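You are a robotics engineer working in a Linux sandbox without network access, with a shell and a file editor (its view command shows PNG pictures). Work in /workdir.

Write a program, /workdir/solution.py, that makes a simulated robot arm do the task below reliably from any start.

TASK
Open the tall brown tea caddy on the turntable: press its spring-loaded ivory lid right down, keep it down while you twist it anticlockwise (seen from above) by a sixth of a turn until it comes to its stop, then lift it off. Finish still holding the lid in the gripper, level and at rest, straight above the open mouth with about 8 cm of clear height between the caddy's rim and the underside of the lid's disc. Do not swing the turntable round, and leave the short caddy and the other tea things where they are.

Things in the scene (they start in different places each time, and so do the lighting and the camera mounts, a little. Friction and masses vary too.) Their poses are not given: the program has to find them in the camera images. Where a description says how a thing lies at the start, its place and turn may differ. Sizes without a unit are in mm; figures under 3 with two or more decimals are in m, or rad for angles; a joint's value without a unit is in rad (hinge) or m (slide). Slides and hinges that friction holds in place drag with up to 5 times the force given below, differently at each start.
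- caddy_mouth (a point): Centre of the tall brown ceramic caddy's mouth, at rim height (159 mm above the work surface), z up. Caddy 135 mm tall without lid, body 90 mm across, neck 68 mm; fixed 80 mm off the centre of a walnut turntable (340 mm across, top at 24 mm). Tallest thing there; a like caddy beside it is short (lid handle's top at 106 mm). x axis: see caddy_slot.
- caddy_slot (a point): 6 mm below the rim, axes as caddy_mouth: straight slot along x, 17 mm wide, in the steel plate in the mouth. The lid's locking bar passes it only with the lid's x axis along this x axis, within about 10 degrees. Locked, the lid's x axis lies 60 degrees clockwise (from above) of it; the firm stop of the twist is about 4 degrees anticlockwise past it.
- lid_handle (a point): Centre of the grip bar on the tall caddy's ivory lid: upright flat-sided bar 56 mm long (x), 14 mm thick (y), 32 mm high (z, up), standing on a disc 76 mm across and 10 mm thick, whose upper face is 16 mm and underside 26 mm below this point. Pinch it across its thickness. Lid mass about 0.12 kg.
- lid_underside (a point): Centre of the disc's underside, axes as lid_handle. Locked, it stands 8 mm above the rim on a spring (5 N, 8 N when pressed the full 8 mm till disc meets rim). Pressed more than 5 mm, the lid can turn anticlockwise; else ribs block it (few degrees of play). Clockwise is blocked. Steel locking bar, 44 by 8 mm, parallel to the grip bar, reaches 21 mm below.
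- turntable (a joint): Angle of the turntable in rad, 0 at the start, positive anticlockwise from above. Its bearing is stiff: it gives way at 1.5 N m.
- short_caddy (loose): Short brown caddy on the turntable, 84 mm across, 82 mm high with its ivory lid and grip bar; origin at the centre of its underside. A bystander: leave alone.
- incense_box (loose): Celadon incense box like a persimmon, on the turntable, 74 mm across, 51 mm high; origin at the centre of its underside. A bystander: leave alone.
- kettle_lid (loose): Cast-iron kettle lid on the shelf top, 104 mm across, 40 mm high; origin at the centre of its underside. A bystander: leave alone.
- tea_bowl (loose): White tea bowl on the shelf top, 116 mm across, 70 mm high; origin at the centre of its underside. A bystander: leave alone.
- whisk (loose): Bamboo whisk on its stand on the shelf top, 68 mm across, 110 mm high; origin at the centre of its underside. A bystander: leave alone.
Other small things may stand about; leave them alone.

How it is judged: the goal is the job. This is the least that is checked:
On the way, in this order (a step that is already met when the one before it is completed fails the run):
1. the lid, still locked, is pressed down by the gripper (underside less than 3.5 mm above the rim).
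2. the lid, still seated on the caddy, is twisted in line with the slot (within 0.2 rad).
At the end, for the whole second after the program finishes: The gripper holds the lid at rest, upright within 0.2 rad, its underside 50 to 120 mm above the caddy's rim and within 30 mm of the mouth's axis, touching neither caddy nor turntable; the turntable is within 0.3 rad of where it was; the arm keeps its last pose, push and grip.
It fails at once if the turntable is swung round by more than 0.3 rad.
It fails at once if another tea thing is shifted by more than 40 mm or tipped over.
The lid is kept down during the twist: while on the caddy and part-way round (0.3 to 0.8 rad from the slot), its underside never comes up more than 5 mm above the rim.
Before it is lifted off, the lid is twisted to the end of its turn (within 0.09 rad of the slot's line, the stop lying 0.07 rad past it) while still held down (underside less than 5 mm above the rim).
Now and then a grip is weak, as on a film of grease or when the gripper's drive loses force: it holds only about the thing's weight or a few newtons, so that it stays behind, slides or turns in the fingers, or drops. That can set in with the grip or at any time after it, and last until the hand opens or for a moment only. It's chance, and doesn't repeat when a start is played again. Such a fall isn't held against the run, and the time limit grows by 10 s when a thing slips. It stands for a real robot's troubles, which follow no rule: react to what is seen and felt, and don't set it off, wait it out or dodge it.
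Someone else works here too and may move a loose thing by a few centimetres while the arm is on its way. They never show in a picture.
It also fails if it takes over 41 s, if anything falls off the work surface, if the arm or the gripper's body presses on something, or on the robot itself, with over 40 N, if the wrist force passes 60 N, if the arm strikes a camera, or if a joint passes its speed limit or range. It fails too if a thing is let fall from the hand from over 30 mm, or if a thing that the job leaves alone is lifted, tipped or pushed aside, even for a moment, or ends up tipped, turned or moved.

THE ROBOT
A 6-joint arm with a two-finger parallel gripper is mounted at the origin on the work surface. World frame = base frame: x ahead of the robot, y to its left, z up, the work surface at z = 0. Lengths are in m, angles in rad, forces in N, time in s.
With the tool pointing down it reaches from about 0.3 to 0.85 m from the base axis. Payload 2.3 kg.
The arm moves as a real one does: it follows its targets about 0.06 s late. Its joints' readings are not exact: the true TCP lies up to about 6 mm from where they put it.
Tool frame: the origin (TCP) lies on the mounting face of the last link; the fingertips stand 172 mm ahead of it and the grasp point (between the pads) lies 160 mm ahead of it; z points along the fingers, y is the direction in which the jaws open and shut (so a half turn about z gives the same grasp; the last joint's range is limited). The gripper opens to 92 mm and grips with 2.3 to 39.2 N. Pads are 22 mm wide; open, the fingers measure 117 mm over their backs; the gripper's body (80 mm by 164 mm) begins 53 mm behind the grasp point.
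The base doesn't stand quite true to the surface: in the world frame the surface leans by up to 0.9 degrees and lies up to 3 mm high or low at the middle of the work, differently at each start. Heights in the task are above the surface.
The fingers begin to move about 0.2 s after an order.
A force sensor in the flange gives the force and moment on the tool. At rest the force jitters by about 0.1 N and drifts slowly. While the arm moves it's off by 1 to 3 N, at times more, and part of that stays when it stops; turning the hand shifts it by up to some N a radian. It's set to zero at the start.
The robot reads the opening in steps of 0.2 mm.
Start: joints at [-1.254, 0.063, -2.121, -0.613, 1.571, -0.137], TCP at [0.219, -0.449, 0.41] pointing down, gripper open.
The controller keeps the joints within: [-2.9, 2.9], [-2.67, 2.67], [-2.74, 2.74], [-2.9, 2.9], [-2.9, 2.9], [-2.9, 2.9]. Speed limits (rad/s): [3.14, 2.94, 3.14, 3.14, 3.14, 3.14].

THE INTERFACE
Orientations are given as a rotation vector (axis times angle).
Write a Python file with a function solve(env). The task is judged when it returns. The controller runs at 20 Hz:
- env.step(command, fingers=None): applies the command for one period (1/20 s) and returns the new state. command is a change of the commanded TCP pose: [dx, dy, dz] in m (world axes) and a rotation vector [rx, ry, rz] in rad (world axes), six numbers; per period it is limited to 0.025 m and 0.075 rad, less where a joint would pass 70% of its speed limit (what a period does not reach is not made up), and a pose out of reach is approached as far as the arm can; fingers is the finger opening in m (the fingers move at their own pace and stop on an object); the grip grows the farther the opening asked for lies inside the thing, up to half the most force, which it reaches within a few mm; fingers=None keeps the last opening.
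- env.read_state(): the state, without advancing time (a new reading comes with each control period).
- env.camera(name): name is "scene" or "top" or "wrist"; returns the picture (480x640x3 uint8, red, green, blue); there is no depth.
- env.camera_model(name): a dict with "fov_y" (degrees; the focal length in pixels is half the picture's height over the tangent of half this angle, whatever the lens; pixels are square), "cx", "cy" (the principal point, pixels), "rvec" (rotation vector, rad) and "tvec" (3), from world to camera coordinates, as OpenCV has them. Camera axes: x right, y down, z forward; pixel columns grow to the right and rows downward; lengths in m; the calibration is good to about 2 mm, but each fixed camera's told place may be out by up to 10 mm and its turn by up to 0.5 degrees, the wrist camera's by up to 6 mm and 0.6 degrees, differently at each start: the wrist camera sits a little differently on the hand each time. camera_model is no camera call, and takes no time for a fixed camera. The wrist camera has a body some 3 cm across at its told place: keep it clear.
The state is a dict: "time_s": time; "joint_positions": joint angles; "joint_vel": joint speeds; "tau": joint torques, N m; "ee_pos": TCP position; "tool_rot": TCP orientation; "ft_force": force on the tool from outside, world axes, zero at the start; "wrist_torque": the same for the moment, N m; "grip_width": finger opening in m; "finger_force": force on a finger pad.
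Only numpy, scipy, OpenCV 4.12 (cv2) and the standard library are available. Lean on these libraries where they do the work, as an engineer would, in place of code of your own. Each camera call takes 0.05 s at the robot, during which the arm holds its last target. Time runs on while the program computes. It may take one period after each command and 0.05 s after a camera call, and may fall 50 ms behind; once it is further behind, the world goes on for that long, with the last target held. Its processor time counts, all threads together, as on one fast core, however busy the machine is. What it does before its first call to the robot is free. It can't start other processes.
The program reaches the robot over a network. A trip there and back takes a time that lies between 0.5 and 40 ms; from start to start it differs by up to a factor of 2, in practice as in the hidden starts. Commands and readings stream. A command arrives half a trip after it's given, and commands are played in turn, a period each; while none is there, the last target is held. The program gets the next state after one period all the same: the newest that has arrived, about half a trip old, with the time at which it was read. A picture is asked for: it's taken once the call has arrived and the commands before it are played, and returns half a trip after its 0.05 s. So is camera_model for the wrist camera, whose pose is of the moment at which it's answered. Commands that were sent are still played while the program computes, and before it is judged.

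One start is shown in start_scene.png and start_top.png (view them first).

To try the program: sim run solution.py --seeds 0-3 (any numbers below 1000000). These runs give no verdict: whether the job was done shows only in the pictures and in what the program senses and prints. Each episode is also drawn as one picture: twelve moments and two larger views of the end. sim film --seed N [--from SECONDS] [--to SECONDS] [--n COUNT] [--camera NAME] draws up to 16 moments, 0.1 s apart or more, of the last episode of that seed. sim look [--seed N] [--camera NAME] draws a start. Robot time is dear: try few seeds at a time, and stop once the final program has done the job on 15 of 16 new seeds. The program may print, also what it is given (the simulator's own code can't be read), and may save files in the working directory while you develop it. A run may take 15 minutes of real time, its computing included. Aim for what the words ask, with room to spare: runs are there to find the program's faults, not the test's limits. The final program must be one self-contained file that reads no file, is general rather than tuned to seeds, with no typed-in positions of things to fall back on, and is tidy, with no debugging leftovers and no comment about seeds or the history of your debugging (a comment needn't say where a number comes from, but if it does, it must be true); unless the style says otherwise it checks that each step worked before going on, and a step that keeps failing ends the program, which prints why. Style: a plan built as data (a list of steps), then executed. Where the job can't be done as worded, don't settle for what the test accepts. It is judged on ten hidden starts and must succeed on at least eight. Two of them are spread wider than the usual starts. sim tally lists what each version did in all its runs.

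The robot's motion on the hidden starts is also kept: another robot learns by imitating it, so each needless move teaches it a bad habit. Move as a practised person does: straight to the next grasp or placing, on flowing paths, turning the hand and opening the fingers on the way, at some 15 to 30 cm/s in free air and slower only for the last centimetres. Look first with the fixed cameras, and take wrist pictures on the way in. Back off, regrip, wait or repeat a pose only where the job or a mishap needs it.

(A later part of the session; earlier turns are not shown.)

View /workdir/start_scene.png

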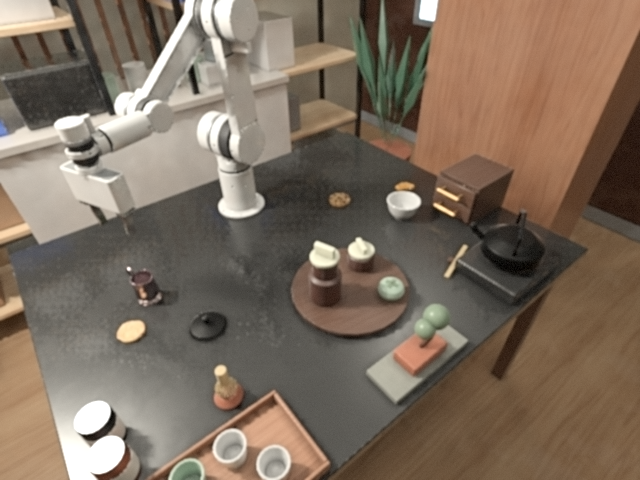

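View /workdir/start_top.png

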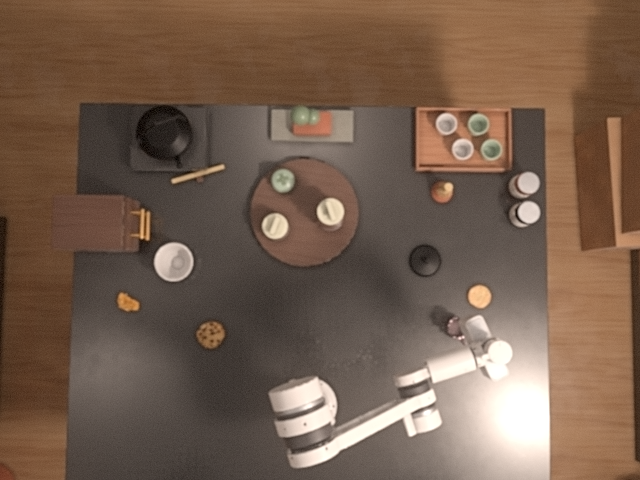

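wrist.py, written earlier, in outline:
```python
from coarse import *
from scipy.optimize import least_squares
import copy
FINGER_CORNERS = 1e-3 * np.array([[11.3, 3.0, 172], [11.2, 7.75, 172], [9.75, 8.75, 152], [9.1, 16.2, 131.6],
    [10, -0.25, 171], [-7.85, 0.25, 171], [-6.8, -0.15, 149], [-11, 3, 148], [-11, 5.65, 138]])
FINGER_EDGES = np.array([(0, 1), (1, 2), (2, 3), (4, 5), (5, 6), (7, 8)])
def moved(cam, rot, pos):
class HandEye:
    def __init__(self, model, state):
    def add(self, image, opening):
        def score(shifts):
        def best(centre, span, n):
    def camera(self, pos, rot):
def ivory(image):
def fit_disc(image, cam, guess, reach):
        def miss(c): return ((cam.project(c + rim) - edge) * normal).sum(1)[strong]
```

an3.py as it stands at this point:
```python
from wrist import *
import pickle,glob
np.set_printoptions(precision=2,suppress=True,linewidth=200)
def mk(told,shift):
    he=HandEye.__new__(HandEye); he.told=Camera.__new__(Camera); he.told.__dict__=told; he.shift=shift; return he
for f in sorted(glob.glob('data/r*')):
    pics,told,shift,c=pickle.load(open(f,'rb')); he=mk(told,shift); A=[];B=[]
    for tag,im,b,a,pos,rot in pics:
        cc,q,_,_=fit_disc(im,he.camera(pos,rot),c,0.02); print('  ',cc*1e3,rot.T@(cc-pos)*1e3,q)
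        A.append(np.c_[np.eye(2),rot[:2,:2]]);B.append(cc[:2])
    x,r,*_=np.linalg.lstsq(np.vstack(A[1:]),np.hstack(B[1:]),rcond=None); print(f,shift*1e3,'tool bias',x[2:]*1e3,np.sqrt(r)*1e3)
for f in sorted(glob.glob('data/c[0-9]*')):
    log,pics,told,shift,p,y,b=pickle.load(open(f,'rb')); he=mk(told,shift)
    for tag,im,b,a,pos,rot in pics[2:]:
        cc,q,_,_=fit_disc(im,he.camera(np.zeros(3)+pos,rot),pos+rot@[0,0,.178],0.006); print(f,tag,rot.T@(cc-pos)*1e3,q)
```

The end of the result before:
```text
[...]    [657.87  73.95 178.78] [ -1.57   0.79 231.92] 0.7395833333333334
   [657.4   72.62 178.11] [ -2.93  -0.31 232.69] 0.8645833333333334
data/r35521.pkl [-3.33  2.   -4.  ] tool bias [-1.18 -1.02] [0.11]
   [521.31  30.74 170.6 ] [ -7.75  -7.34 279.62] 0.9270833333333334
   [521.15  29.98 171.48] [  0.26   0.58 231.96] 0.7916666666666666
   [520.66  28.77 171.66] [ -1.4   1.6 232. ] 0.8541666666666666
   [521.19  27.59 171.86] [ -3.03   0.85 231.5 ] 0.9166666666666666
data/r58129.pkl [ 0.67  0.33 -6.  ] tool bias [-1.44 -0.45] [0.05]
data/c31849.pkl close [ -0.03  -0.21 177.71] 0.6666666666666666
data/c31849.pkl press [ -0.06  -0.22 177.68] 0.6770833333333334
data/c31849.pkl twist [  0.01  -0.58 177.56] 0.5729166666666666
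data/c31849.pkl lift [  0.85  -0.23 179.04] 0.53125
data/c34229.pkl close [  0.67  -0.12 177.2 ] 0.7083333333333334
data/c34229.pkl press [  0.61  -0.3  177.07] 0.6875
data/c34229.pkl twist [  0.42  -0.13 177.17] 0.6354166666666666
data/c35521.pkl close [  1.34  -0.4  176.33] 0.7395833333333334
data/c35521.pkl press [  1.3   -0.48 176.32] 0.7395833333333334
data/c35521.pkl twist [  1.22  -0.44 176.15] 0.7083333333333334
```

```bash
cd /workdir; cat > an4.py <<'E'
from wrist import *
import pickle,glob
np.set_printoptions(precision=1,suppress=True,linewidth=200)
def mk(told,shift):
    he=HandEye.__new__(HandEye); he.told=Camera.__new__(Camera); he.told.__dict__=told; he.shift=shift; return he
def yaw2(image,cam,centre,yaws):
    along, across = np.meshgrid(np.linspace(-0.025, 0.025, 30), np.linspace(-0.010, 0.010, 51))
    c, s = np.cos(yaws)[:, None, None], np.sin(yaws)[:, None, None]
    points = centre + np.stack([c * along - s * across, s * along + c * across, 0 * c * along + BAR[2]], -1)
    patch = sample(cv2.GaussianBlur(image.astype(np.float32).sum(2),(0,0),.6), cam.project(points))
    step = np.tanh(np.diff(patch,axis=1)/8).mean(2)
    return yaws[np.argmax(np.square(step).sum(1))]
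S=[]
for f in sorted(glob.glob('data/r*')):
    pics,told,shift,c=pickle.load(open(f,'rb')); S.append((f,mk(told,shift),c,[(q[1],q[4],q[5]) for q in pics]))
for f in sorted(glob.glob('data/c[0-9]*')):
    log,pics,told,shift,p,y,b=pickle.load(open(f,'rb')); S.append((f,mk(told,shift),p,[(q[1],q[4],q[5]) for q in pics[:2]]))
for f in sorted(glob.glob('data/ex*')):
    p,y,pics,log=pickle.load(open(f,'rb')); he=HandEye(*pics[0][1:]); he.add(pics[0][0],pics[0][2]['grip_width'])
    S.append((f,he,p,[(q[0],q[2]['ee_pos'],Rotation.from_rotvec(q[2]['tool_rot']).as_matrix()) for q in pics[1:]]))
T=[]
for f,he,p,P in sorted(S,key=lambda s:s[0][-9:]):
    y=np.arctan2(P[0][2][1,0],P[0][2][0,0]); a=[];b=[]
    for im,pos,rot in P:
        cam=he.camera(pos,rot); c=fit_disc(im,cam,p,0.04)[0]; ys=y+np.radians(np.arange(-12,12.1,.5))
        a.append(bar_yaw(im,cam,c,ys)); b.append(yaw2(im,cam,c,ys))
        if '/c' in f: T.append(cv2.resize(im[170:370,200:400],None,fx=3,fy=3,interpolation=cv2.INTER_CUBIC))
    print(f,np.degrees(a),np.degrees(b))
cv2.imwrite('m.png',np.vstack([np.hstack(T[::2]),np.hstack(T[1::2])])[...,::-1])
E
python3 an4.py
```

View /workdir/m.png

```text
data/ex01143.pkl [43.6 43.1 42.1] [43.6 43.1 44.6]
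data/r31849.pkl [-20.5 -19.  -19.5 -19.5] [-20.5 -19.5 -19.5 -19. ]
data/c31849.pkl [-19.6 -22.1] [-19.6 -19.6]
data/ex31849.pkl [-20.5 -20.5 -20.5] [-20.5 -20.  -20. ]
data/r34229.pkl [-26.  -26.  -25.5 -25. ] [-25.5 -26.  -25.5 -25. ]
data/c34229.pkl [-25.5 -26.5] [-25.5 -26. ]
data/ex34229.pkl [-26.4 -26.4 -26.4] [-25.4 -25.9 -26.9]
data/r35521.pkl [-51.5 -51.5 -51.  -51. ] [-52.  -52.  -51.  -50.5]
data/c35521.pkl [-52.1 -51.6] [-51.6 -52.1]
data/ex35521.pkl [-50.9 -51.4 -50.9] [-51.4 -51.4 -51.4]
data/ex50249.pkl [-27.4 -27.9 -28.4] [-26.9 -27.9 -28.4]
data/r58129.pkl [-31.  -32.  -31.  -30.5] [-31.  -31.5 -30.5 -31. ]
data/ex58129.pkl [-31. -31. -31.] [-31. -31. -32.]
```

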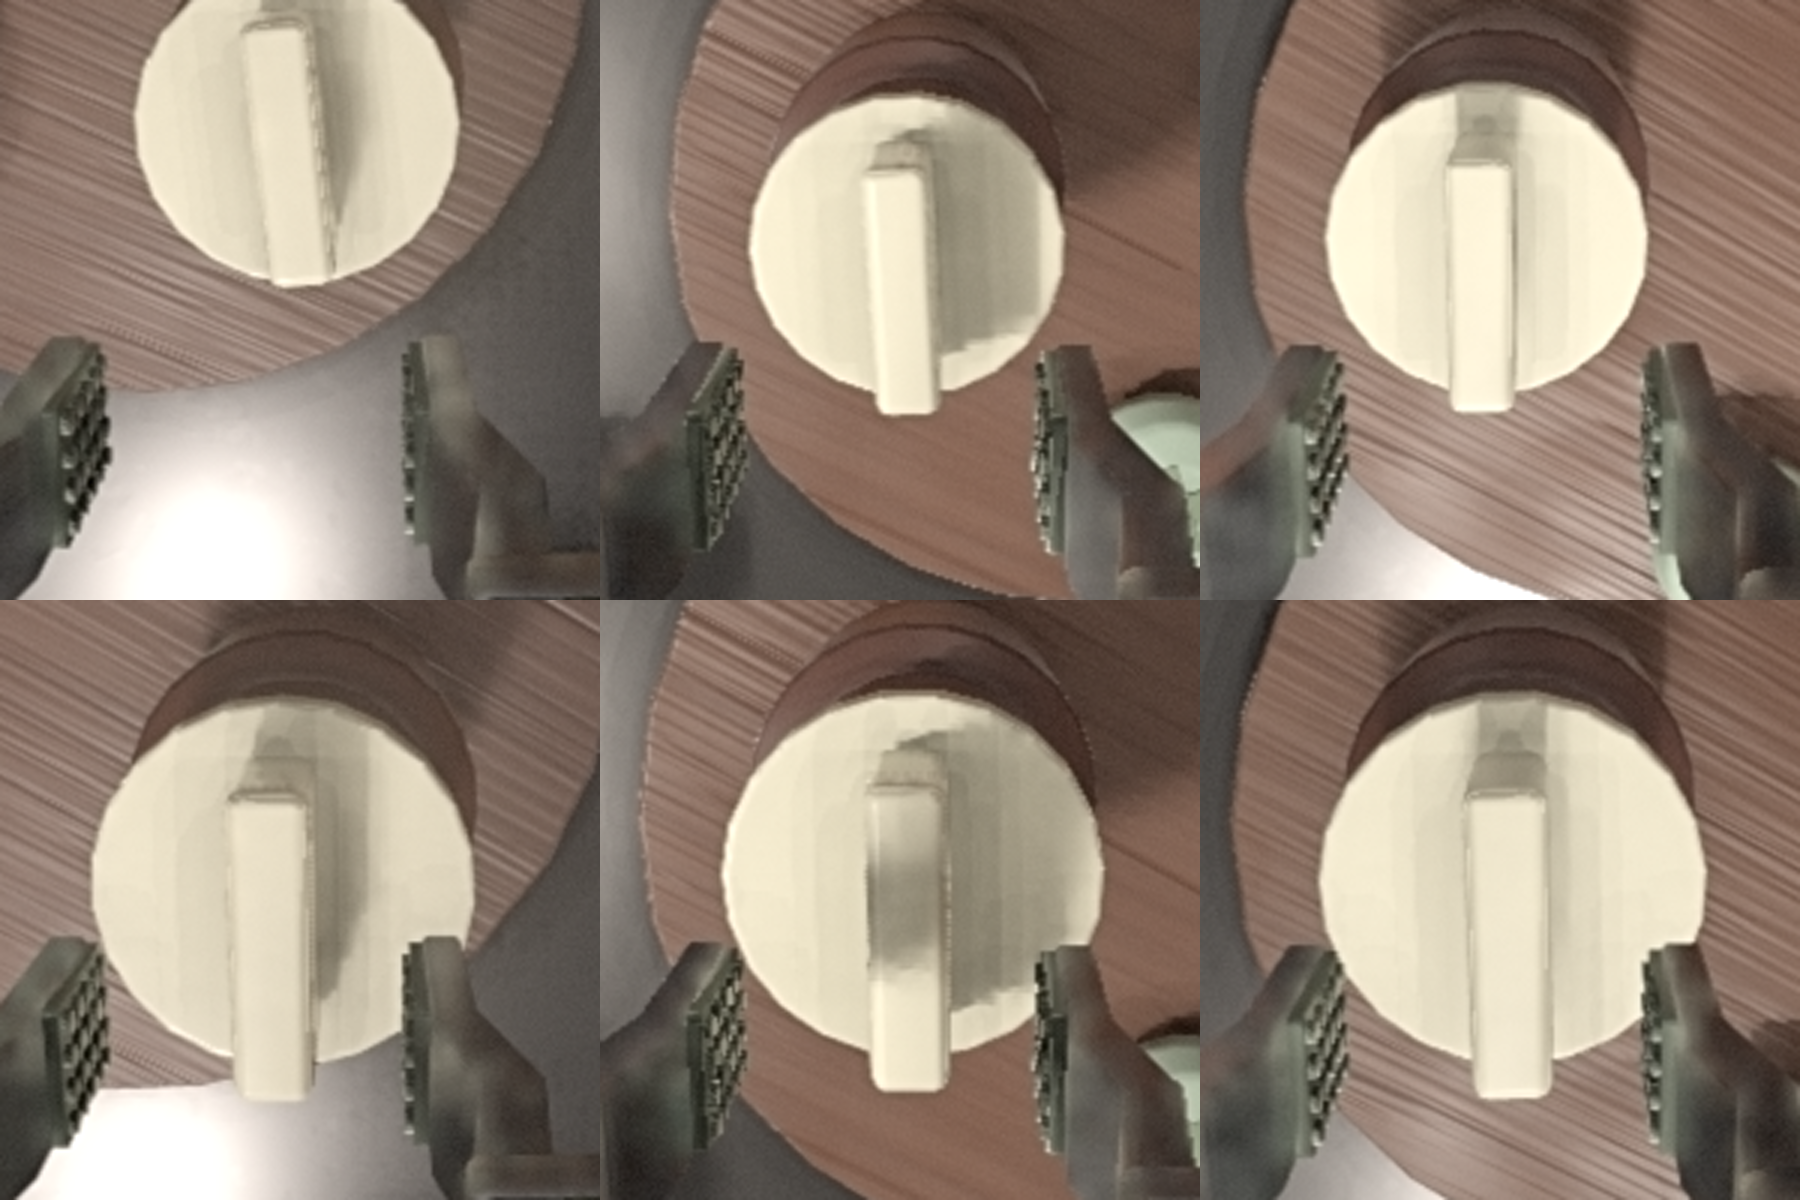

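```bash
cd /workdir; cat > solution.py <<'E'
"""Open the tall tea caddy: pinch the lid's bar, press, twist to the stop, lift the lid off.

The fixed cameras find the lid, the wrist camera (calibrated on the fingers it sees) centres
the hand on the way in, and the wrist force guides the press, the twist and the lift.
The job is the list PLAN at the end; a step that fails names its trouble, and the steps
listed for that trouble are put in its place.
"""
import itertools
from collections import Counter, deque, namedtuple

import cv2
import numpy as np
from scipy.optimize import least_squares
from scipy.signal.windows import tukey
from scipy.spatial.transform import Rotation

cv2.setNumThreads(1)

# The things (m, rad). A lid's place is the centre of its disc's upper face.
TURNTABLE_Z = 0.024
RIM_Z = 0.159
SPRING_TRAVEL = 0.008
DISC_T = 0.010
DISC_R = 0.0373             # as its outline shows in pictures
BAR_T, BAR_H = 0.014, 0.032
LOCKED_Z = RIM_Z + SPRING_TRAVEL + DISC_T
SHORT_LID_Z = 0.085
TURN_TO_STOP = np.radians(64)
CLEAR_HEIGHT = 0.080

# The hand. A finger's outline: corners in the tool frame, y counted from the pad's face.
DT = 0.05
TIP = 0.172
FINGER_CORNERS = 1e-3 * np.array([
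    [11.3, 3.0, 169.3], [11.2, 7.75, 169.3], [9.75, 8.75, 149.3], [9.1, 16.2, 128.9],
    [10.0, -0.25, 168.3], [-7.85, 0.25, 168.3], [-6.8, -0.15, 146.3],
    [-11.0, 3.0, 145.3], [-11.0, 5.65, 135.3]])
FINGER_EDGES = np.array([(0, 1), (1, 2), (2, 3), (4, 5), (5, 6), (7, 8)])

# How the job is done.
OPENING = 0.044
VIEW_HEIGHT = 0.095         # fingertips above the disc for the first wrist picture
TIP_GAP = 0.0015            # fingertips above the disc when pinching
PRESS_FORCE = 12.0
STOP_TORQUE = 0.10          # rise of the twisting moment that marks the stop
MAX_TRIES = 3
UP = np.array([0.0, 0.0, 1.0])


class Trouble(Exception):
    """A step's check failed; the first argument is the kind of trouble."""


def wrap(angle, period=2 * np.pi):
    return (angle + period / 2) % period - period / 2


# ---------------------------------------------------------------- pictures

class Camera:
    """Pinhole camera; rot and shift take a point into the camera's axes."""

    def __init__(self, focal, principal, rot, shift):
        self.focal, self.principal, self.rot, self.shift = focal, principal, rot, shift
        self.centre = -rot.T @ shift

    @classmethod
    def from_model(cls, model):
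        return cls(240 / np.tan(np.radians(model["fov_y"]) / 2), np.array([model["cx"], model["cy"]]),
                   Rotation.from_rotvec(model["rvec"]).as_matrix(), np.array(model["tvec"]))

    def moved(self, rot, pos):
        """This camera after the rigid motion p -> rot p + pos."""
        turned = self.rot @ rot.T
        return Camera(self.focal, self.principal, turned, self.shift - turned @ pos)

    def project(self, points):
        q = points @ self.rot.T + self.shift
        return self.focal * q[..., :2] / q[..., 2:] + self.principal

    def at_height(self, pixel, z):
        ray = self.rot.T @ np.append((pixel - self.principal) / self.focal, 1.0)
        return self.centre + ray * (z - self.centre[2]) / ray[2]


def sample(image, pixels):
    """The image's values at an array of pixel positions."""
    flat = pixels.reshape(len(pixels), -1, 2).astype(np.float32)
    values = cv2.remap(image, flat, None, cv2.INTER_LINEAR, borderMode=cv2.BORDER_REPLICATE)
    return values.reshape(pixels.shape[:-1] + image.shape[2:])


def circle(radius, n=32):
    angles = np.linspace(0, 2 * np.pi, n, endpoint=False)
    return radius * np.stack([np.cos(angles), np.sin(angles), np.zeros(n)], 1)


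def disc_template(radius, margin):
    n = int(radius * margin)
    return np.clip(radius + 0.5 - np.hypot(*np.mgrid[-n:n + 1, -n:n + 1]), 0, 1).astype(np.float32), n


def ivory(image):
    """High where the picture is bright and yellowish; lower on walnut, glare and celadon."""
    r, g, b = cv2.split(cv2.GaussianBlur(image, (0, 0), 0.8).astype(np.float32))
    return g + 2 * np.minimum(2 * g - r - b, 25) - 3 * np.maximum(g - r, 0)


def lid_pixels(image, cam):
    """Where the top picture shows a pale disc of a lid's size on walnut, best first."""
    rgb = cv2.GaussianBlur(image, (0, 0), 1.0).astype(np.float32)
    radius = DISC_R * cam.focal / (cam.centre[2] - LOCKED_Z)
    template, n = disc_template(radius, 1.45)
    match = cv2.matchTemplate(rgb[..., 1], template, cv2.TM_CCOEFF_NORMED)
    found = []
    for v, u in np.argwhere((match > 0.72) & (match == cv2.dilate(match, np.ones((15, 15))))):
        pixel = np.array([u + n, v + n], float)
        r, g, _ = np.median(sample(rgb, pixel + circle(0.7 * radius)[:, :2]), 0)
        around = sample(rgb, pixel + circle(1.4 * radius)[:, :2])
        on_walnut = np.mean(around[:, 0] > 1.15 * around[:, 1])
        celadon = g > 0.955 * r and r < 240
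        if on_walnut > 0.4 and g > 0.85 * r:
            found.append((match[v, u] * (1 + on_walnut) / (2 if celadon else 1), pixel))
    found.sort(key=lambda item: -item[0])
    return [pixel for _, pixel in found[:2]]


def pair_score(pale, cam, tall, short):
    """How well the scene picture shows two pale lids at these places on dark caddies."""
    outlines = []
    for lid in sorted((tall, short), key=lambda p: -np.linalg.norm((p - cam.centre)[:2])):
        for value, depth in ((-1, lid[2] - TURNTABLE_Z), (1, DISC_T)):
            solid = lid + np.vstack([circle(DISC_R), circle(DISC_R) - depth * UP])
            outlines.append((value, cv2.convexHull(cam.project(solid).round().astype(np.int32))))
    x, y, w, h = cv2.boundingRect(np.vstack([outline for _, outline in outlines]))
    template = np.zeros((h, w), np.float32)
    for value, outline in outlines:
        cv2.fillConvexPoly(template, outline - (x, y), value)
    template /= np.where(template > 0, np.sum(template > 0), np.sum(template < 0))
    slack = 18
    patch = cv2.getRectSubPix(pale, (w + 2 * slack, h + 2 * slack), (x + (w - 1) / 2, y + (h - 1) / 2))
    return cv2.matchTemplate(patch, template, cv2.TM_CCORR).max()


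def bar_yaw(image, cam, top, yaws, half_size, spacing):
    """The yaw along which the edges run in a strip round the bar's top."""
    along, across = np.meshgrid(np.linspace(-half_size[0], half_size[0], 24),
                                np.arange(-half_size[1], half_size[1] + spacing / 2, spacing))
    c, s = np.cos(yaws)[:, None, None], np.sin(yaws)[:, None, None]
    points = top + np.stack([c * along - s * across, s * along + c * across, 0 * c * along], -1)
    shade = cv2.GaussianBlur(image.sum(2, dtype=np.float32), (0, 0), 0.6)
    edges = np.tanh(np.diff(sample(shade, cam.project(points)), axis=1) / (2e4 * spacing))
    return yaws[np.square(edges.mean(2)).sum(1).argmax()]


def find_disc(pale, cam, guess, reach):
    """The best match of a level disc within reach of the guess, at the guess's height."""
    cell = 0.002
    template, m = disc_template(DISC_R / cell, 1.3)
    n = m + int(reach / cell)
    grid = guess + cell * np.stack(np.mgrid[-n:n + 1, -n:n + 1, :1], -1)[:, :, 0]
    match = cv2.matchTemplate(sample(pale, cam.project(grid)), template, cv2.TM_CCOEFF_NORMED)
    i, j = np.unravel_index(match.argmax(), match.shape)
    return grid[i + m, j + m]


def fit_disc(pale, cam, centre):
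    """Fit a level disc to its outline. Returns its place and the share of the outline that fits."""
    outward = circle(1.0, 96)
    for span in (14, 4):
        wall_seen = outward @ (cam.centre - centre) > DISC_R
        outline = DISC_R * outward - np.outer(wall_seen, DISC_T * UP)
        pixels = cam.project(centre + outline)
        normal = pixels - cam.project(centre + outline - 0.001 * outward)
        normal /= np.linalg.norm(normal, axis=1, keepdims=True)
        offsets = np.arange(-span, span + 0.1, 0.5)
        profile = sample(pale, pixels[:, None] + offsets[:, None] * normal[:, None])
        drop = profile[:, :-4] - profile[:, 4:]
        edge = pixels + offsets[2:-2][drop.argmax(1), None] * normal
        clear = drop.max(1) > 25
        if clear.sum() < 20:
            return centre, 0.0
        fit = least_squares(lambda c: ((cam.project(c + outline) - edge) * normal).sum(1)[clear],
                            centre, loss="cauchy", f_scale=span / 6, x_scale=1e-3, max_nfev=20)
        centre = fit.x
    return centre, np.sum(np.abs(fit.fun) < 1.5) / len(outward)


class WristMount:
    """The wrist camera's place on the hand, corrected by where it sees the fingers."""

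    def __init__(self, model, state):
        rot = Rotation.from_rotvec(state["tool_rot"]).as_matrix()
        self.told = Camera.from_model(model).moved(rot.T, -rot.T @ state["ee_pos"])
        self.error = np.zeros(3)
        self.trials = self.lattice([0.008, 0.007, 0.008], [17, 15, 9])
        self.scores = 0.0
        self.views = []

    @staticmethod
    def lattice(spans, counts):
        axes = [np.linspace(-span, span, n) for span, n in zip(spans, counts)]
        return np.stack(np.meshgrid(*axes), -1).reshape(-1, 3)

    def edge_score(self, view, errors):
        """Contrast across the fingers' outline for each trial error of the camera's place."""
        shade, opening = view
        finger = (FINGER_CORNERS + [0, opening / 2, 0])[FINGER_EDGES]
        ends = np.vstack([finger, finger * [1, -1, 1]])
        points = ends[:, :1] + np.linspace(0.12, 0.88, 6)[:, None] * np.diff(ends, axis=1)
        tangent = np.diff(self.told.project(ends), axis=1)
        normal = tangent[..., ::-1] * [1, -1] / np.linalg.norm(tangent, axis=2, keepdims=True)
        pixels = self.told.project(points.reshape(-1, 3) + errors[:, None]).reshape(-1, *points.shape[:2], 2)
        step = sample(shade, pixels + normal) - sample(shade, pixels - normal)
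        return np.sqrt(np.linalg.norm(step.mean(2), axis=2)).mean(1)

    def calibrate(self, image, opening):
        self.views.append((np.log(cv2.GaussianBlur(image, (0, 0), 1.0).astype(np.float32) + 20), opening))
        self.scores = self.scores + self.edge_score(self.views[-1], self.trials)
        fine = self.trials[self.scores.argmax()] + self.lattice([0.001, 0.001, 0.002], [7, 7, 7])
        self.error = fine[sum(self.edge_score(view, fine) for view in self.views).argmax()]

    def camera(self, rot, pos):
        return self.told.moved(rot, pos - rot @ self.error)


# ---------------------------------------------------------------- motion

class Arm:
    """The hand, pointing down. A pose is x, y, z of the point between the fingertips, and yaw.

    Smooth strokes are added up in a queue of changes, one per period, so they blend.
    """

    def __init__(self, env):
        self.env = env
        self.state = env.read_state()
        self.target = self.pose
        self.queue = np.zeros((0, 4))
        self.readings = deque(maxlen=5)
        self.zero = np.zeros(4)
        self.fingers = None

    @property
    def pose(self):
        rot = Rotation.from_rotvec(self.state["tool_rot"]).as_matrix()
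        return np.append(self.state["ee_pos"] + TIP * rot[:, 2], np.arctan2(rot[1, 0], rot[0, 0]))

    @property
    def goal(self):
        return self.target + self.queue.sum(0)

    @property
    def load(self):
        """Force on the hand and moment about the vertical, since the last tare."""
        return self.readings[-1] - self.zero

    @property
    def holds_bar(self):
        return abs(self.state["grip_width"] - BAR_T) < 0.002 and self.state["finger_force"] > 10

    def tare(self):
        self.zero = np.mean(self.readings, 0)

    def stroke(self, change, seconds, delay=0.0, ramp=np.inf):
        n, first = max(round(seconds / DT), 1), max(round(delay / DT), 0)
        speed = tukey(n + 2, min(2 * ramp / seconds, 1.0))[1:-1]
        self.queue = np.vstack([self.queue, np.zeros((max(first + n - len(self.queue), 0), 4))])
        self.queue[first:first + n] += np.outer(speed / speed.sum(), change)

    def halt(self):
        self.queue = self.queue[:0]

    def tick(self, extra=0.0):
        change = self.queue[:1].sum(0) + extra
        self.queue = self.queue[1:]
        self.target = self.target + change
        self.state = self.env.step([*change[:3], 0, 0, change[3]], self.fingers)
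        self.readings.append(np.append(self.state["ft_force"], self.state["wrist_torque"][2]))

    def give(self, axis, press=None):
        """A period's change that keeps the hand on a vertical axis, yielding to side forces,
        and, if asked, holds a downward force."""
        side = self.load[:2]
        excess = side * max(1 - 3.0 / max(np.linalg.norm(side), 1e-6), 0)
        sideways = np.clip(0.2 * (axis - self.pose[:2]) + 3e-5 * excess, -5e-4, 5e-4)
        rise = 0.0 if press is None else np.clip(6e-5 * (self.load[2] - press), -5e-4, 5e-4)
        return np.array([*sideways, rise, 0.0])

    def picture(self):
        """A wrist picture, and the tool's orientation and position at the moment it was taken."""
        before = self.state
        image = self.env.camera("wrist")
        after = self.state = self.env.read_state()
        share = np.clip(1 - DT / max(after["time_s"] - before["time_s"], 1e-3), 0, 1)
        first, last = Rotation.from_rotvec(before["tool_rot"]), Rotation.from_rotvec(after["tool_rot"])
        rot = Rotation.from_rotvec(share * (last * first.inv()).as_rotvec()) * first
        return image, rot.as_matrix(), before["ee_pos"] + share * (after["ee_pos"] - before["ee_pos"])


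# ---------------------------------------------------------------- steps

class Job:
    """What is known so far."""

    def __init__(self, env):
        self.env = env
        self.mount = WristMount(env.camera_model("wrist"), env.read_state())
        self.arm = Arm(env)
        self.lid = None         # the lid's place and yaw when last seen at rest
        self.axis = None        # x, y of the caddy's axis
        self.seat_z = None      # height of the disc's upper face when it lies on the rim
        self.stop_yaw = None    # the hand's yaw with the lid at its stop
        self.gap = TIP_GAP      # fingertips above the disc while it is held


def survey(job):
    """Find both lids from above, and tell the tall caddy from the short one from the side."""
    env = job.env
    top, top_cam = env.camera("top"), Camera.from_model(env.camera_model("top"))
    pixels = lid_pixels(top, top_cam)
    if len(pixels) < 2:
        raise Trouble("unseen", "the top camera does not show two lids")
    pale, scene_cam = ivory(env.camera("scene")), Camera.from_model(env.camera_model("scene"))
    pairs = [(top_cam.at_height(a, LOCKED_Z), top_cam.at_height(b, SHORT_LID_Z))
             for a, b in itertools.permutations(pixels)]
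    tall, _ = max(pairs, key=lambda pair: pair_score(pale, scene_cam, *pair))
    yaw = bar_yaw(top, top_cam, tall + BAR_H / 2 * UP, np.radians(np.arange(0, 180, 3)), (0.021, 0.018), 0.002)
    job.mount.calibrate(env.camera("wrist"), job.arm.state["grip_width"])
    # Of the two like grasps, take the one that turns the hand and the last joint least.
    here = job.arm.target
    easy = here[3] + (np.arctan2(tall[1], tall[0]) - np.arctan2(here[1], here[0])) / 2
    job.lid = np.append(tall, easy + wrap(yaw - easy, np.pi))


def sight_lid(job, reach, turn, calibrate=False):
    """Measure the lid in a wrist picture, within reach and turn of where it is believed to be."""
    image, rot, pos = job.arm.picture()
    if calibrate:
        job.mount.calibrate(image, job.arm.state["grip_width"])
    cam, pale = job.mount.camera(rot, pos), ivory(image)
    place, share = fit_disc(pale, cam, find_disc(pale, cam, job.lid[:3], reach))
    print(f"  sight {job.arm.state['time_s']:.2f} {np.round((place-job.lid[:3])*1e3,1)} {share:.2f} {np.round(job.mount.error*1e3,1)}")#DEV
    if share < 0.45 or abs(place[2] - job.lid[2]) > 0.025:
        raise Trouble("unseen", "the wrist camera does not show the lid where it should be")
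    yaws = job.lid[3] + np.linspace(-turn, turn, 41)
    return np.append(place, bar_yaw(image, cam, place + BAR_H * UP, yaws, (0.025, 0.010), 0.0004))


def travel(job):
    """Arc over to above the lid, turning the hand and setting the fingers on the way."""
    arm = job.arm
    way = job.lid + [0, 0, VIEW_HEIGHT, 0] - arm.goal
    ramp = 0.6
    seconds = max(np.linalg.norm(way[:3]) / 0.28, abs(way[3]) / 1.2) + ramp
    arm.fingers = OPENING
    arm.stroke(way * [1, 1, 0, 1], seconds, ramp=ramp)
    arm.stroke(way * [0, 0, 1, 0], max(seconds - ramp, 0.6))
    while len(arm.queue) > 5:
        arm.tick()
    if np.linalg.norm((arm.pose - arm.goal)[:3]) > 0.05:
        raise Trouble("astray", "the hand did not get above the lid")


def descend(job):
    """Come down astride the bar, correcting the aim from a far and a near wrist picture."""
    arm = job.arm
    job.lid = sight_lid(job, 0.045, np.radians(14), calibrate=len(job.mount.views) < 2)
    way = job.lid + [0, 0, TIP_GAP, 0] - arm.goal
    slow = 0.012
    arm.stroke(way * [1, 1, 0, 1], 0.55)
    arm.stroke([0, 0, way[2] + slow, 0], 0.95)
    arm.stroke([0, 0, -slow, 0], 0.7, delay=0.7)
    while arm.target[2] - job.lid[2] > 0.016:
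        arm.tick()
    seen = sight_lid(job, 0.008, np.radians(6))
    seen[3] = (seen[3] + job.lid[3]) / 2
    arm.stroke(seen - job.lid, 0.35)
    job.lid = seen
    arm.tare()
    while len(arm.queue) > 6:
        arm.tick()
        if arm.load[2] > 12:
            raise Trouble("astray", "the fingers met something on the way down")


def pinch(job):
    """Close the fingers on the bar as the hand comes to rest."""
    arm = job.arm
    arm.fingers = 0.0
    for _ in range(24):
        arm.tick()
        if arm.state["grip_width"] > 0.030 and arm.state["finger_force"] < 0.5:
            arm.tare()
        if arm.holds_bar:
            job.gap = max(arm.pose[2] - job.lid[2], 0.0)
            if job.axis is None:
                job.axis, job.stop_yaw = job.lid[:2], job.lid[3] + TURN_TO_STOP
                job.seat_z = job.lid[2] - SPRING_TRAVEL
            return
    on_bar = abs(arm.state["grip_width"] - BAR_T) < 0.004
    raise Trouble("slack" if on_bar else "missed", "the fingers have no firm hold of the bar")


def press(job):
    """Push the lid down against its spring until the disc bears on the rim."""
    arm = job.arm
    arm.stroke([0, 0, min(job.seat_z + job.gap - 0.001 - arm.goal[2], 0), 0], 0.45)
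    for _ in range(50):
        if arm.load[2] > PRESS_FORCE:
            arm.halt()
        arm.tick(arm.give(job.axis, None if len(arm.queue) else PRESS_FORCE + 2))
        if not len(arm.queue) and min(arm.readings[-2][2] - arm.zero[2], arm.load[2]) > PRESS_FORCE - 1.5:
            break
    else:
        raise Trouble("astray", "the lid does not bear on the rim")
    if abs(arm.pose[2] - job.gap - job.seat_z) > 0.004:
        raise Trouble("astray", "the lid stopped at the wrong height")


def twist(job):
    """Turn the lid, held down, briskly at first and slowly at last, until the stop is felt."""
    arm = job.arm
    rate, drag = 0.0, deque(maxlen=6)
    while True:
        left = job.stop_yaw - arm.target[3]
        rate = min(rate + 0.010, 0.045, 0.010 + 0.2 * max(left - 0.03, 0))
        arm.tick(arm.give(job.axis, PRESS_FORCE) + [0, 0, 0, rate])
        moment, left = -arm.load[3], job.stop_yaw - arm.pose[3]
        if not arm.holds_bar:
            raise Trouble("slack", "the grip gave way in the twist")
        if abs(left) < np.radians(6) and len(drag) > 2 and moment > np.median(drag) + STOP_TORQUE:
            print(f"  stop {np.degrees(-left):.1f} seat {1e3*(arm.pose[2]-job.gap-job.seat_z):.1f} gap {job.gap*1e3:.1f}")#DEV
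            job.stop_yaw = arm.pose[3]
            job.seat_z = arm.pose[2] - job.gap
            return
        if moment > 0.55 or np.linalg.norm(arm.load[:2]) > 16:
            raise Trouble("jammed", "the lid jams short of its stop")
        if left < -np.radians(6):
            raise Trouble("jammed", "no stop was felt")
        if left > np.radians(3) or len(drag) <= 2:
            drag.append(moment)


def lift(job):
    """Ease off the stop, draw the locking bar gently through the slot, and raise the lid."""
    arm = job.arm
    rise = job.seat_z + job.gap + CLEAR_HEIGHT - arm.goal[2]
    gentle = 0.035
    arm.stroke([0, 0, 0, job.stop_yaw - np.radians(3) - arm.goal[3]], 0.25)
    arm.stroke([0, 0, gentle, 0], 1.2, ramp=0.35)
    arm.stroke([0, 0, rise - gentle, 0], 0.8, delay=0.6)
    while len(arm.queue):
        in_mouth = arm.pose[2] - job.gap - job.seat_z < 0.022
        arm.tick(arm.give(job.axis) if in_mouth else 0.0)
        if arm.load[2] < -9:
            raise Trouble("jammed", "the lid catches in the mouth")
        if arm.state["grip_width"] < BAR_T / 2:
            raise Trouble("dropped", "the lid slipped out of the fingers")


def confirm(job):
    """See that the lid hangs firmly in the fingers, where it was taken."""
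    arm = job.arm
    for _ in range(4):
        arm.tick()
    image, rot, pos = arm.picture()
    expected = pos + (TIP + job.gap) * rot[:, 2]
    place, share = fit_disc(ivory(image), job.mount.camera(rot, pos), expected)
    print(f"  hold {np.round(rot.T@(place-expected)*1e3,1)} {share:.2f} clear {1e3*(place[2]-job.seat_z):.1f} {np.round((place[:2]-job.axis)*1e3,1)}")#DEV
    if arm.state["grip_width"] < BAR_T / 2:
        raise Trouble("dropped", "the lid slipped out of the fingers")
    if not arm.holds_bar or share < 0.4 or np.linalg.norm(place - expected) > 0.004:
        raise Trouble("sliding", "the lid has moved in the fingers")


Step = namedtuple("Step", "act remedies")
PLAN = [Step(f, {}) for f in (survey, travel, descend, pinch, press, twist, lift, confirm)]


def solve(env):
    job = Job(env)
    for step in PLAN:
        try:
            step.act(job)
            print(f"{job.arm.state['time_s']:.2f} {step.act.__name__}")
        except Trouble as trouble:
            print(f"{job.arm.state['time_s']:.2f} {step.act.__name__} FAILED {trouble}")
            job.arm.halt()
            return
E
cat > devtail.py <<'E'

import pickle as _p
_solve=solve; _Job=Job; _J=[]
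class Job(_Job):
    def __init__(s,env): _J.append(s); super().__init__(env)
class _Env:
    def __init__(s,e): s.e=e; s.log=[]; s.pics=[]
    def __getattr__(s,k): return getattr(s.e,k)
    def step(s,c,f=None):
        st=s.e.step(c,f); s.log.append((st,_J[0].arm.target,_J[0].arm.zero,f)); return st
    def camera(s,n):
        b=s.e.read_state(); im=s.e.camera(n); s.pics.append((n,im,b,s.e.read_state())); return im
def solve(env):
    e=_Env(env)
    try: _solve(e)
    finally:
        j=_J[0]; tm=env.camera_model('top'); n=int(abs(tm['tvec'][2])*1e7)%100000
        F=np.array([np.append(s['ft_force'],s['wrist_torque'][2])-z for s,_,z,_ in e.log if s['finger_force']>1] or [np.zeros(4)])
        print('id',n,'side %.1f fz %.1f..%.1f tz %.2f'%(np.linalg.norm(F[:,:2],axis=1).max(),F[:,2].min(),F[:,2].max(),np.abs(F[:,3]).max()))
        _p.dump(dict(log=e.log,pics=e.pics,top=tm,scene=env.camera_model('scene'),told=j.mount.told.__dict__,err=j.mount.error,lid=j.lid,axis=j.axis,seat=j.seat_z,stop=j.stop_yaw),open(f'/workdir/data/d{n:05d}.pkl','wb'))
E
cat > dev.sh <<'E'
cat solution.py devtail.py > dev.py; sim run dev.py --seeds $1 | grep -v -e 'drawn' -e printed: | sed 's/peaks (forces.*limit)//'
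E
cat > show.py <<'E'
import pickle,sys,numpy as np
from scipy.spatial.transform import Rotation as R
np.set_printoptions(precision=1,suppress=True,linewidth=200,floatmode='fixed',sign=' ')
d=pickle.load(open(f'data/d{int(sys.argv[1]):05d}.pkl','rb'))
ref=d['lid'] if d['axis'] is None else np.r_[d['axis'],d['seat'],d['stop']]; sc=[1e3,1e3,1e3,57.3]
for s,t,z,f in d['log']:
    if not float(sys.argv[2])<=s['time_s']<=float(sys.argv[3]): continue
    r=R.from_rotvec(s['tool_rot']).as_matrix(); q=np.append(s['ee_pos']+.172*r[:,2],np.arctan2(r[1,0],r[0,0]))
    print('%.2f'%s['time_s'],(t[:4]-ref)*sc,(q-ref)*sc,s['ft_force']-z[:3],'%.2f'%(s['wrist_torque'][2]-z[3]),'%.1f %.1f'%(s['grip_width']*1e3,s['finger_force']),f)
E
cat > chk.py <<'E'
import pickle,glob,numpy as np
import solution as S, coarse as C
for f in sorted(glob.glob('data/cap*')):
    d=pickle.load(open(f,'rb'))
    class E:
        camera=lambda s,n:d[n][0]; camera_model=lambda s,n:d[n][1]; read_state=lambda s:d['state']
    j=S.Job(E()); S.survey(j); p,y=C.survey(d['top'][0],C.Camera(d['top'][1]),d['scene'][0],C.Camera(d['scene'][1]))
    print(np.round(j.lid[:3]-p,3),round(np.degrees(S.wrap(j.lid[3]-y,np.pi))),np.round(j.mount.error*1e3,1))
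E
python3 chk.py | paste - -; sh dev.sh 0-3
```

```text
2 [27, 224]	[0. 0. 0.] 0 [4.7 1.7 2. ]
2 [51, 230]	[0. 0. 0.] 0 [-2.3 -3.7 -1.3]
3 [63, 226]	[0. 0. 0.] 0 [-4.3  1.   1.3]
3 [89, 181]	[0. 0. 0.] -3 [-3.   2.3 -2. ]
2 [19, 215]	[0. 0. 0.] 0 [-2.7  1.3 -0.7]
2 [48, 216]	[0. 0. 0.] 0 [-1. -2. -4.]
2 [26, 217]	[0. 0. 0.] 0 [1.3 0.3 4. ]
3 [36, 177]	[0. 0. 0.] 0 [-0.3  2.  -4.7]
2 [36, 230]	[0. 0. 0.] 0 [ 0.   3.3 -2.7]
2 [23, 242]	[0. 0. 0.] 0 [ 0.3  0.3 -2.7]
3 [51, 235]	[0. 0. 0.] 0 [ 0.   2.7 -1.3]
2 [31, 253]	[0. 0. 0.] 0 [ 1.  -5.3 -4. ]
3 [29, 208]	[0.003 0.003 0.   ] 0 [-4.7  2.   1.3]
2 [56, 225]	[ 0.    -0.003  0.   ] 0 [-0.3 -1.3 -1.3]
3 [35, 171]	[0. 0. 0.] -3 [-3.3 -3.7  2.7]
2 [245, 16]	[-0.     0.003  0.   ] 0 [ 2.3  0.  -4. ]
seed 0: ran (10.52 s, 0.06 s of it while the program computed)
  : {'wrist_N': 12.37, 'joint_speed': 0.29}
    0.02 survey
    3.05 travel
      sight 3.13 [-4.1 -0.3  7. ] 0.92 [-3.   2.3 -2.7]
      sight 4.08 [-0.8 -1.6  0.3] 0.66 [-3.   2.3 -2.7]
    4.38 descend
    4.88 pinch
    5.67 press
      stop 2.1 seat 0.4 gap 1.7
    7.53 twist
    8.93 lift
      hold [-0.4 -0.4  0.1] 0.56 clear 80.4 [-0.5 -0.5]
    9.21 confirm
    id 35521 side 10.5 fz -3.2..13.4 tz 0.33
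seed 1: ran (9.33 s, 0.06 s of it while the program computed)
  : {'wrist_N': 13.18, 'joint_speed': 0.29}
    0.02 survey
    2.14 travel
      sight 2.22 [ 12.4 -20.1   4.7] 0.98 [-2.3 -3.7 -1.3]
      sight 3.15 [-0.2  0.1 -0.6] 0.61 [-2.3 -3.7 -1.3]
    3.45 descend
    3.95 pinch
    4.50 press
      stop 2.1 seat 0.3 gap 1.6
    6.35 twist
    7.75 lift
      hold [-0.3 -0.4  0.3] 0.55 clear 79.4 [-0.2  0.3]
    8.03 confirm
    id 31849 side 7.3 fz -2.7..13.8 tz 0.38
seed 2: ran (10.6 s, 0.05 s of it while the program computed)
  : {'wrist_N': 15.15, 'joint_speed': 0.29}
    0.02 survey
    3.15 travel
      sight 3.23 [-11.2  -3.9   5.6] 0.91 [-4.3  1.   0.7]
      sight 4.17 [-0.8 -0.9 -0.5] 0.68 [-4.3  1.   0.7]
    4.47 descend
    4.97 pinch
    5.77 press
      stop 2.1 seat -0.0 gap 1.8
    7.62 twist
    9.02 lift
      hold [-0.5 -0.1 -0.4] 0.52 clear 80.8 [ 0.4 -0.6]
    9.29 confirm
    id 34229 side 5.8 fz -3.7..14.2 tz 0.23
seed 3: ran (9.97 s, 0.06 s of it while the program computed)
  : {'wrist_N': 13.61, 'joint_speed': 0.29}
    0.01 survey
    2.56 travel
      sight 2.62 [-1.4  8.4  1.9] 0.82 [ 0.3  0.3 -2.7]
      sight 3.55 [-0.2 -0.3 -0.2] 0.56 [ 0.3  0.3 -2.7]
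    3.85 descend
    4.35 pinch
    5.15 press
      stop 2.2 seat 0.0 gap 2.0
    7.00 twist
    8.40 lift
      hold [ 0.1 -0.2 -0. ] 0.70 clear 80.5 [0.8 0.2]
    8.67 confirm
    id 58129 side 3.4 fz -3.0..13.5 tz 0.40
4 run
```

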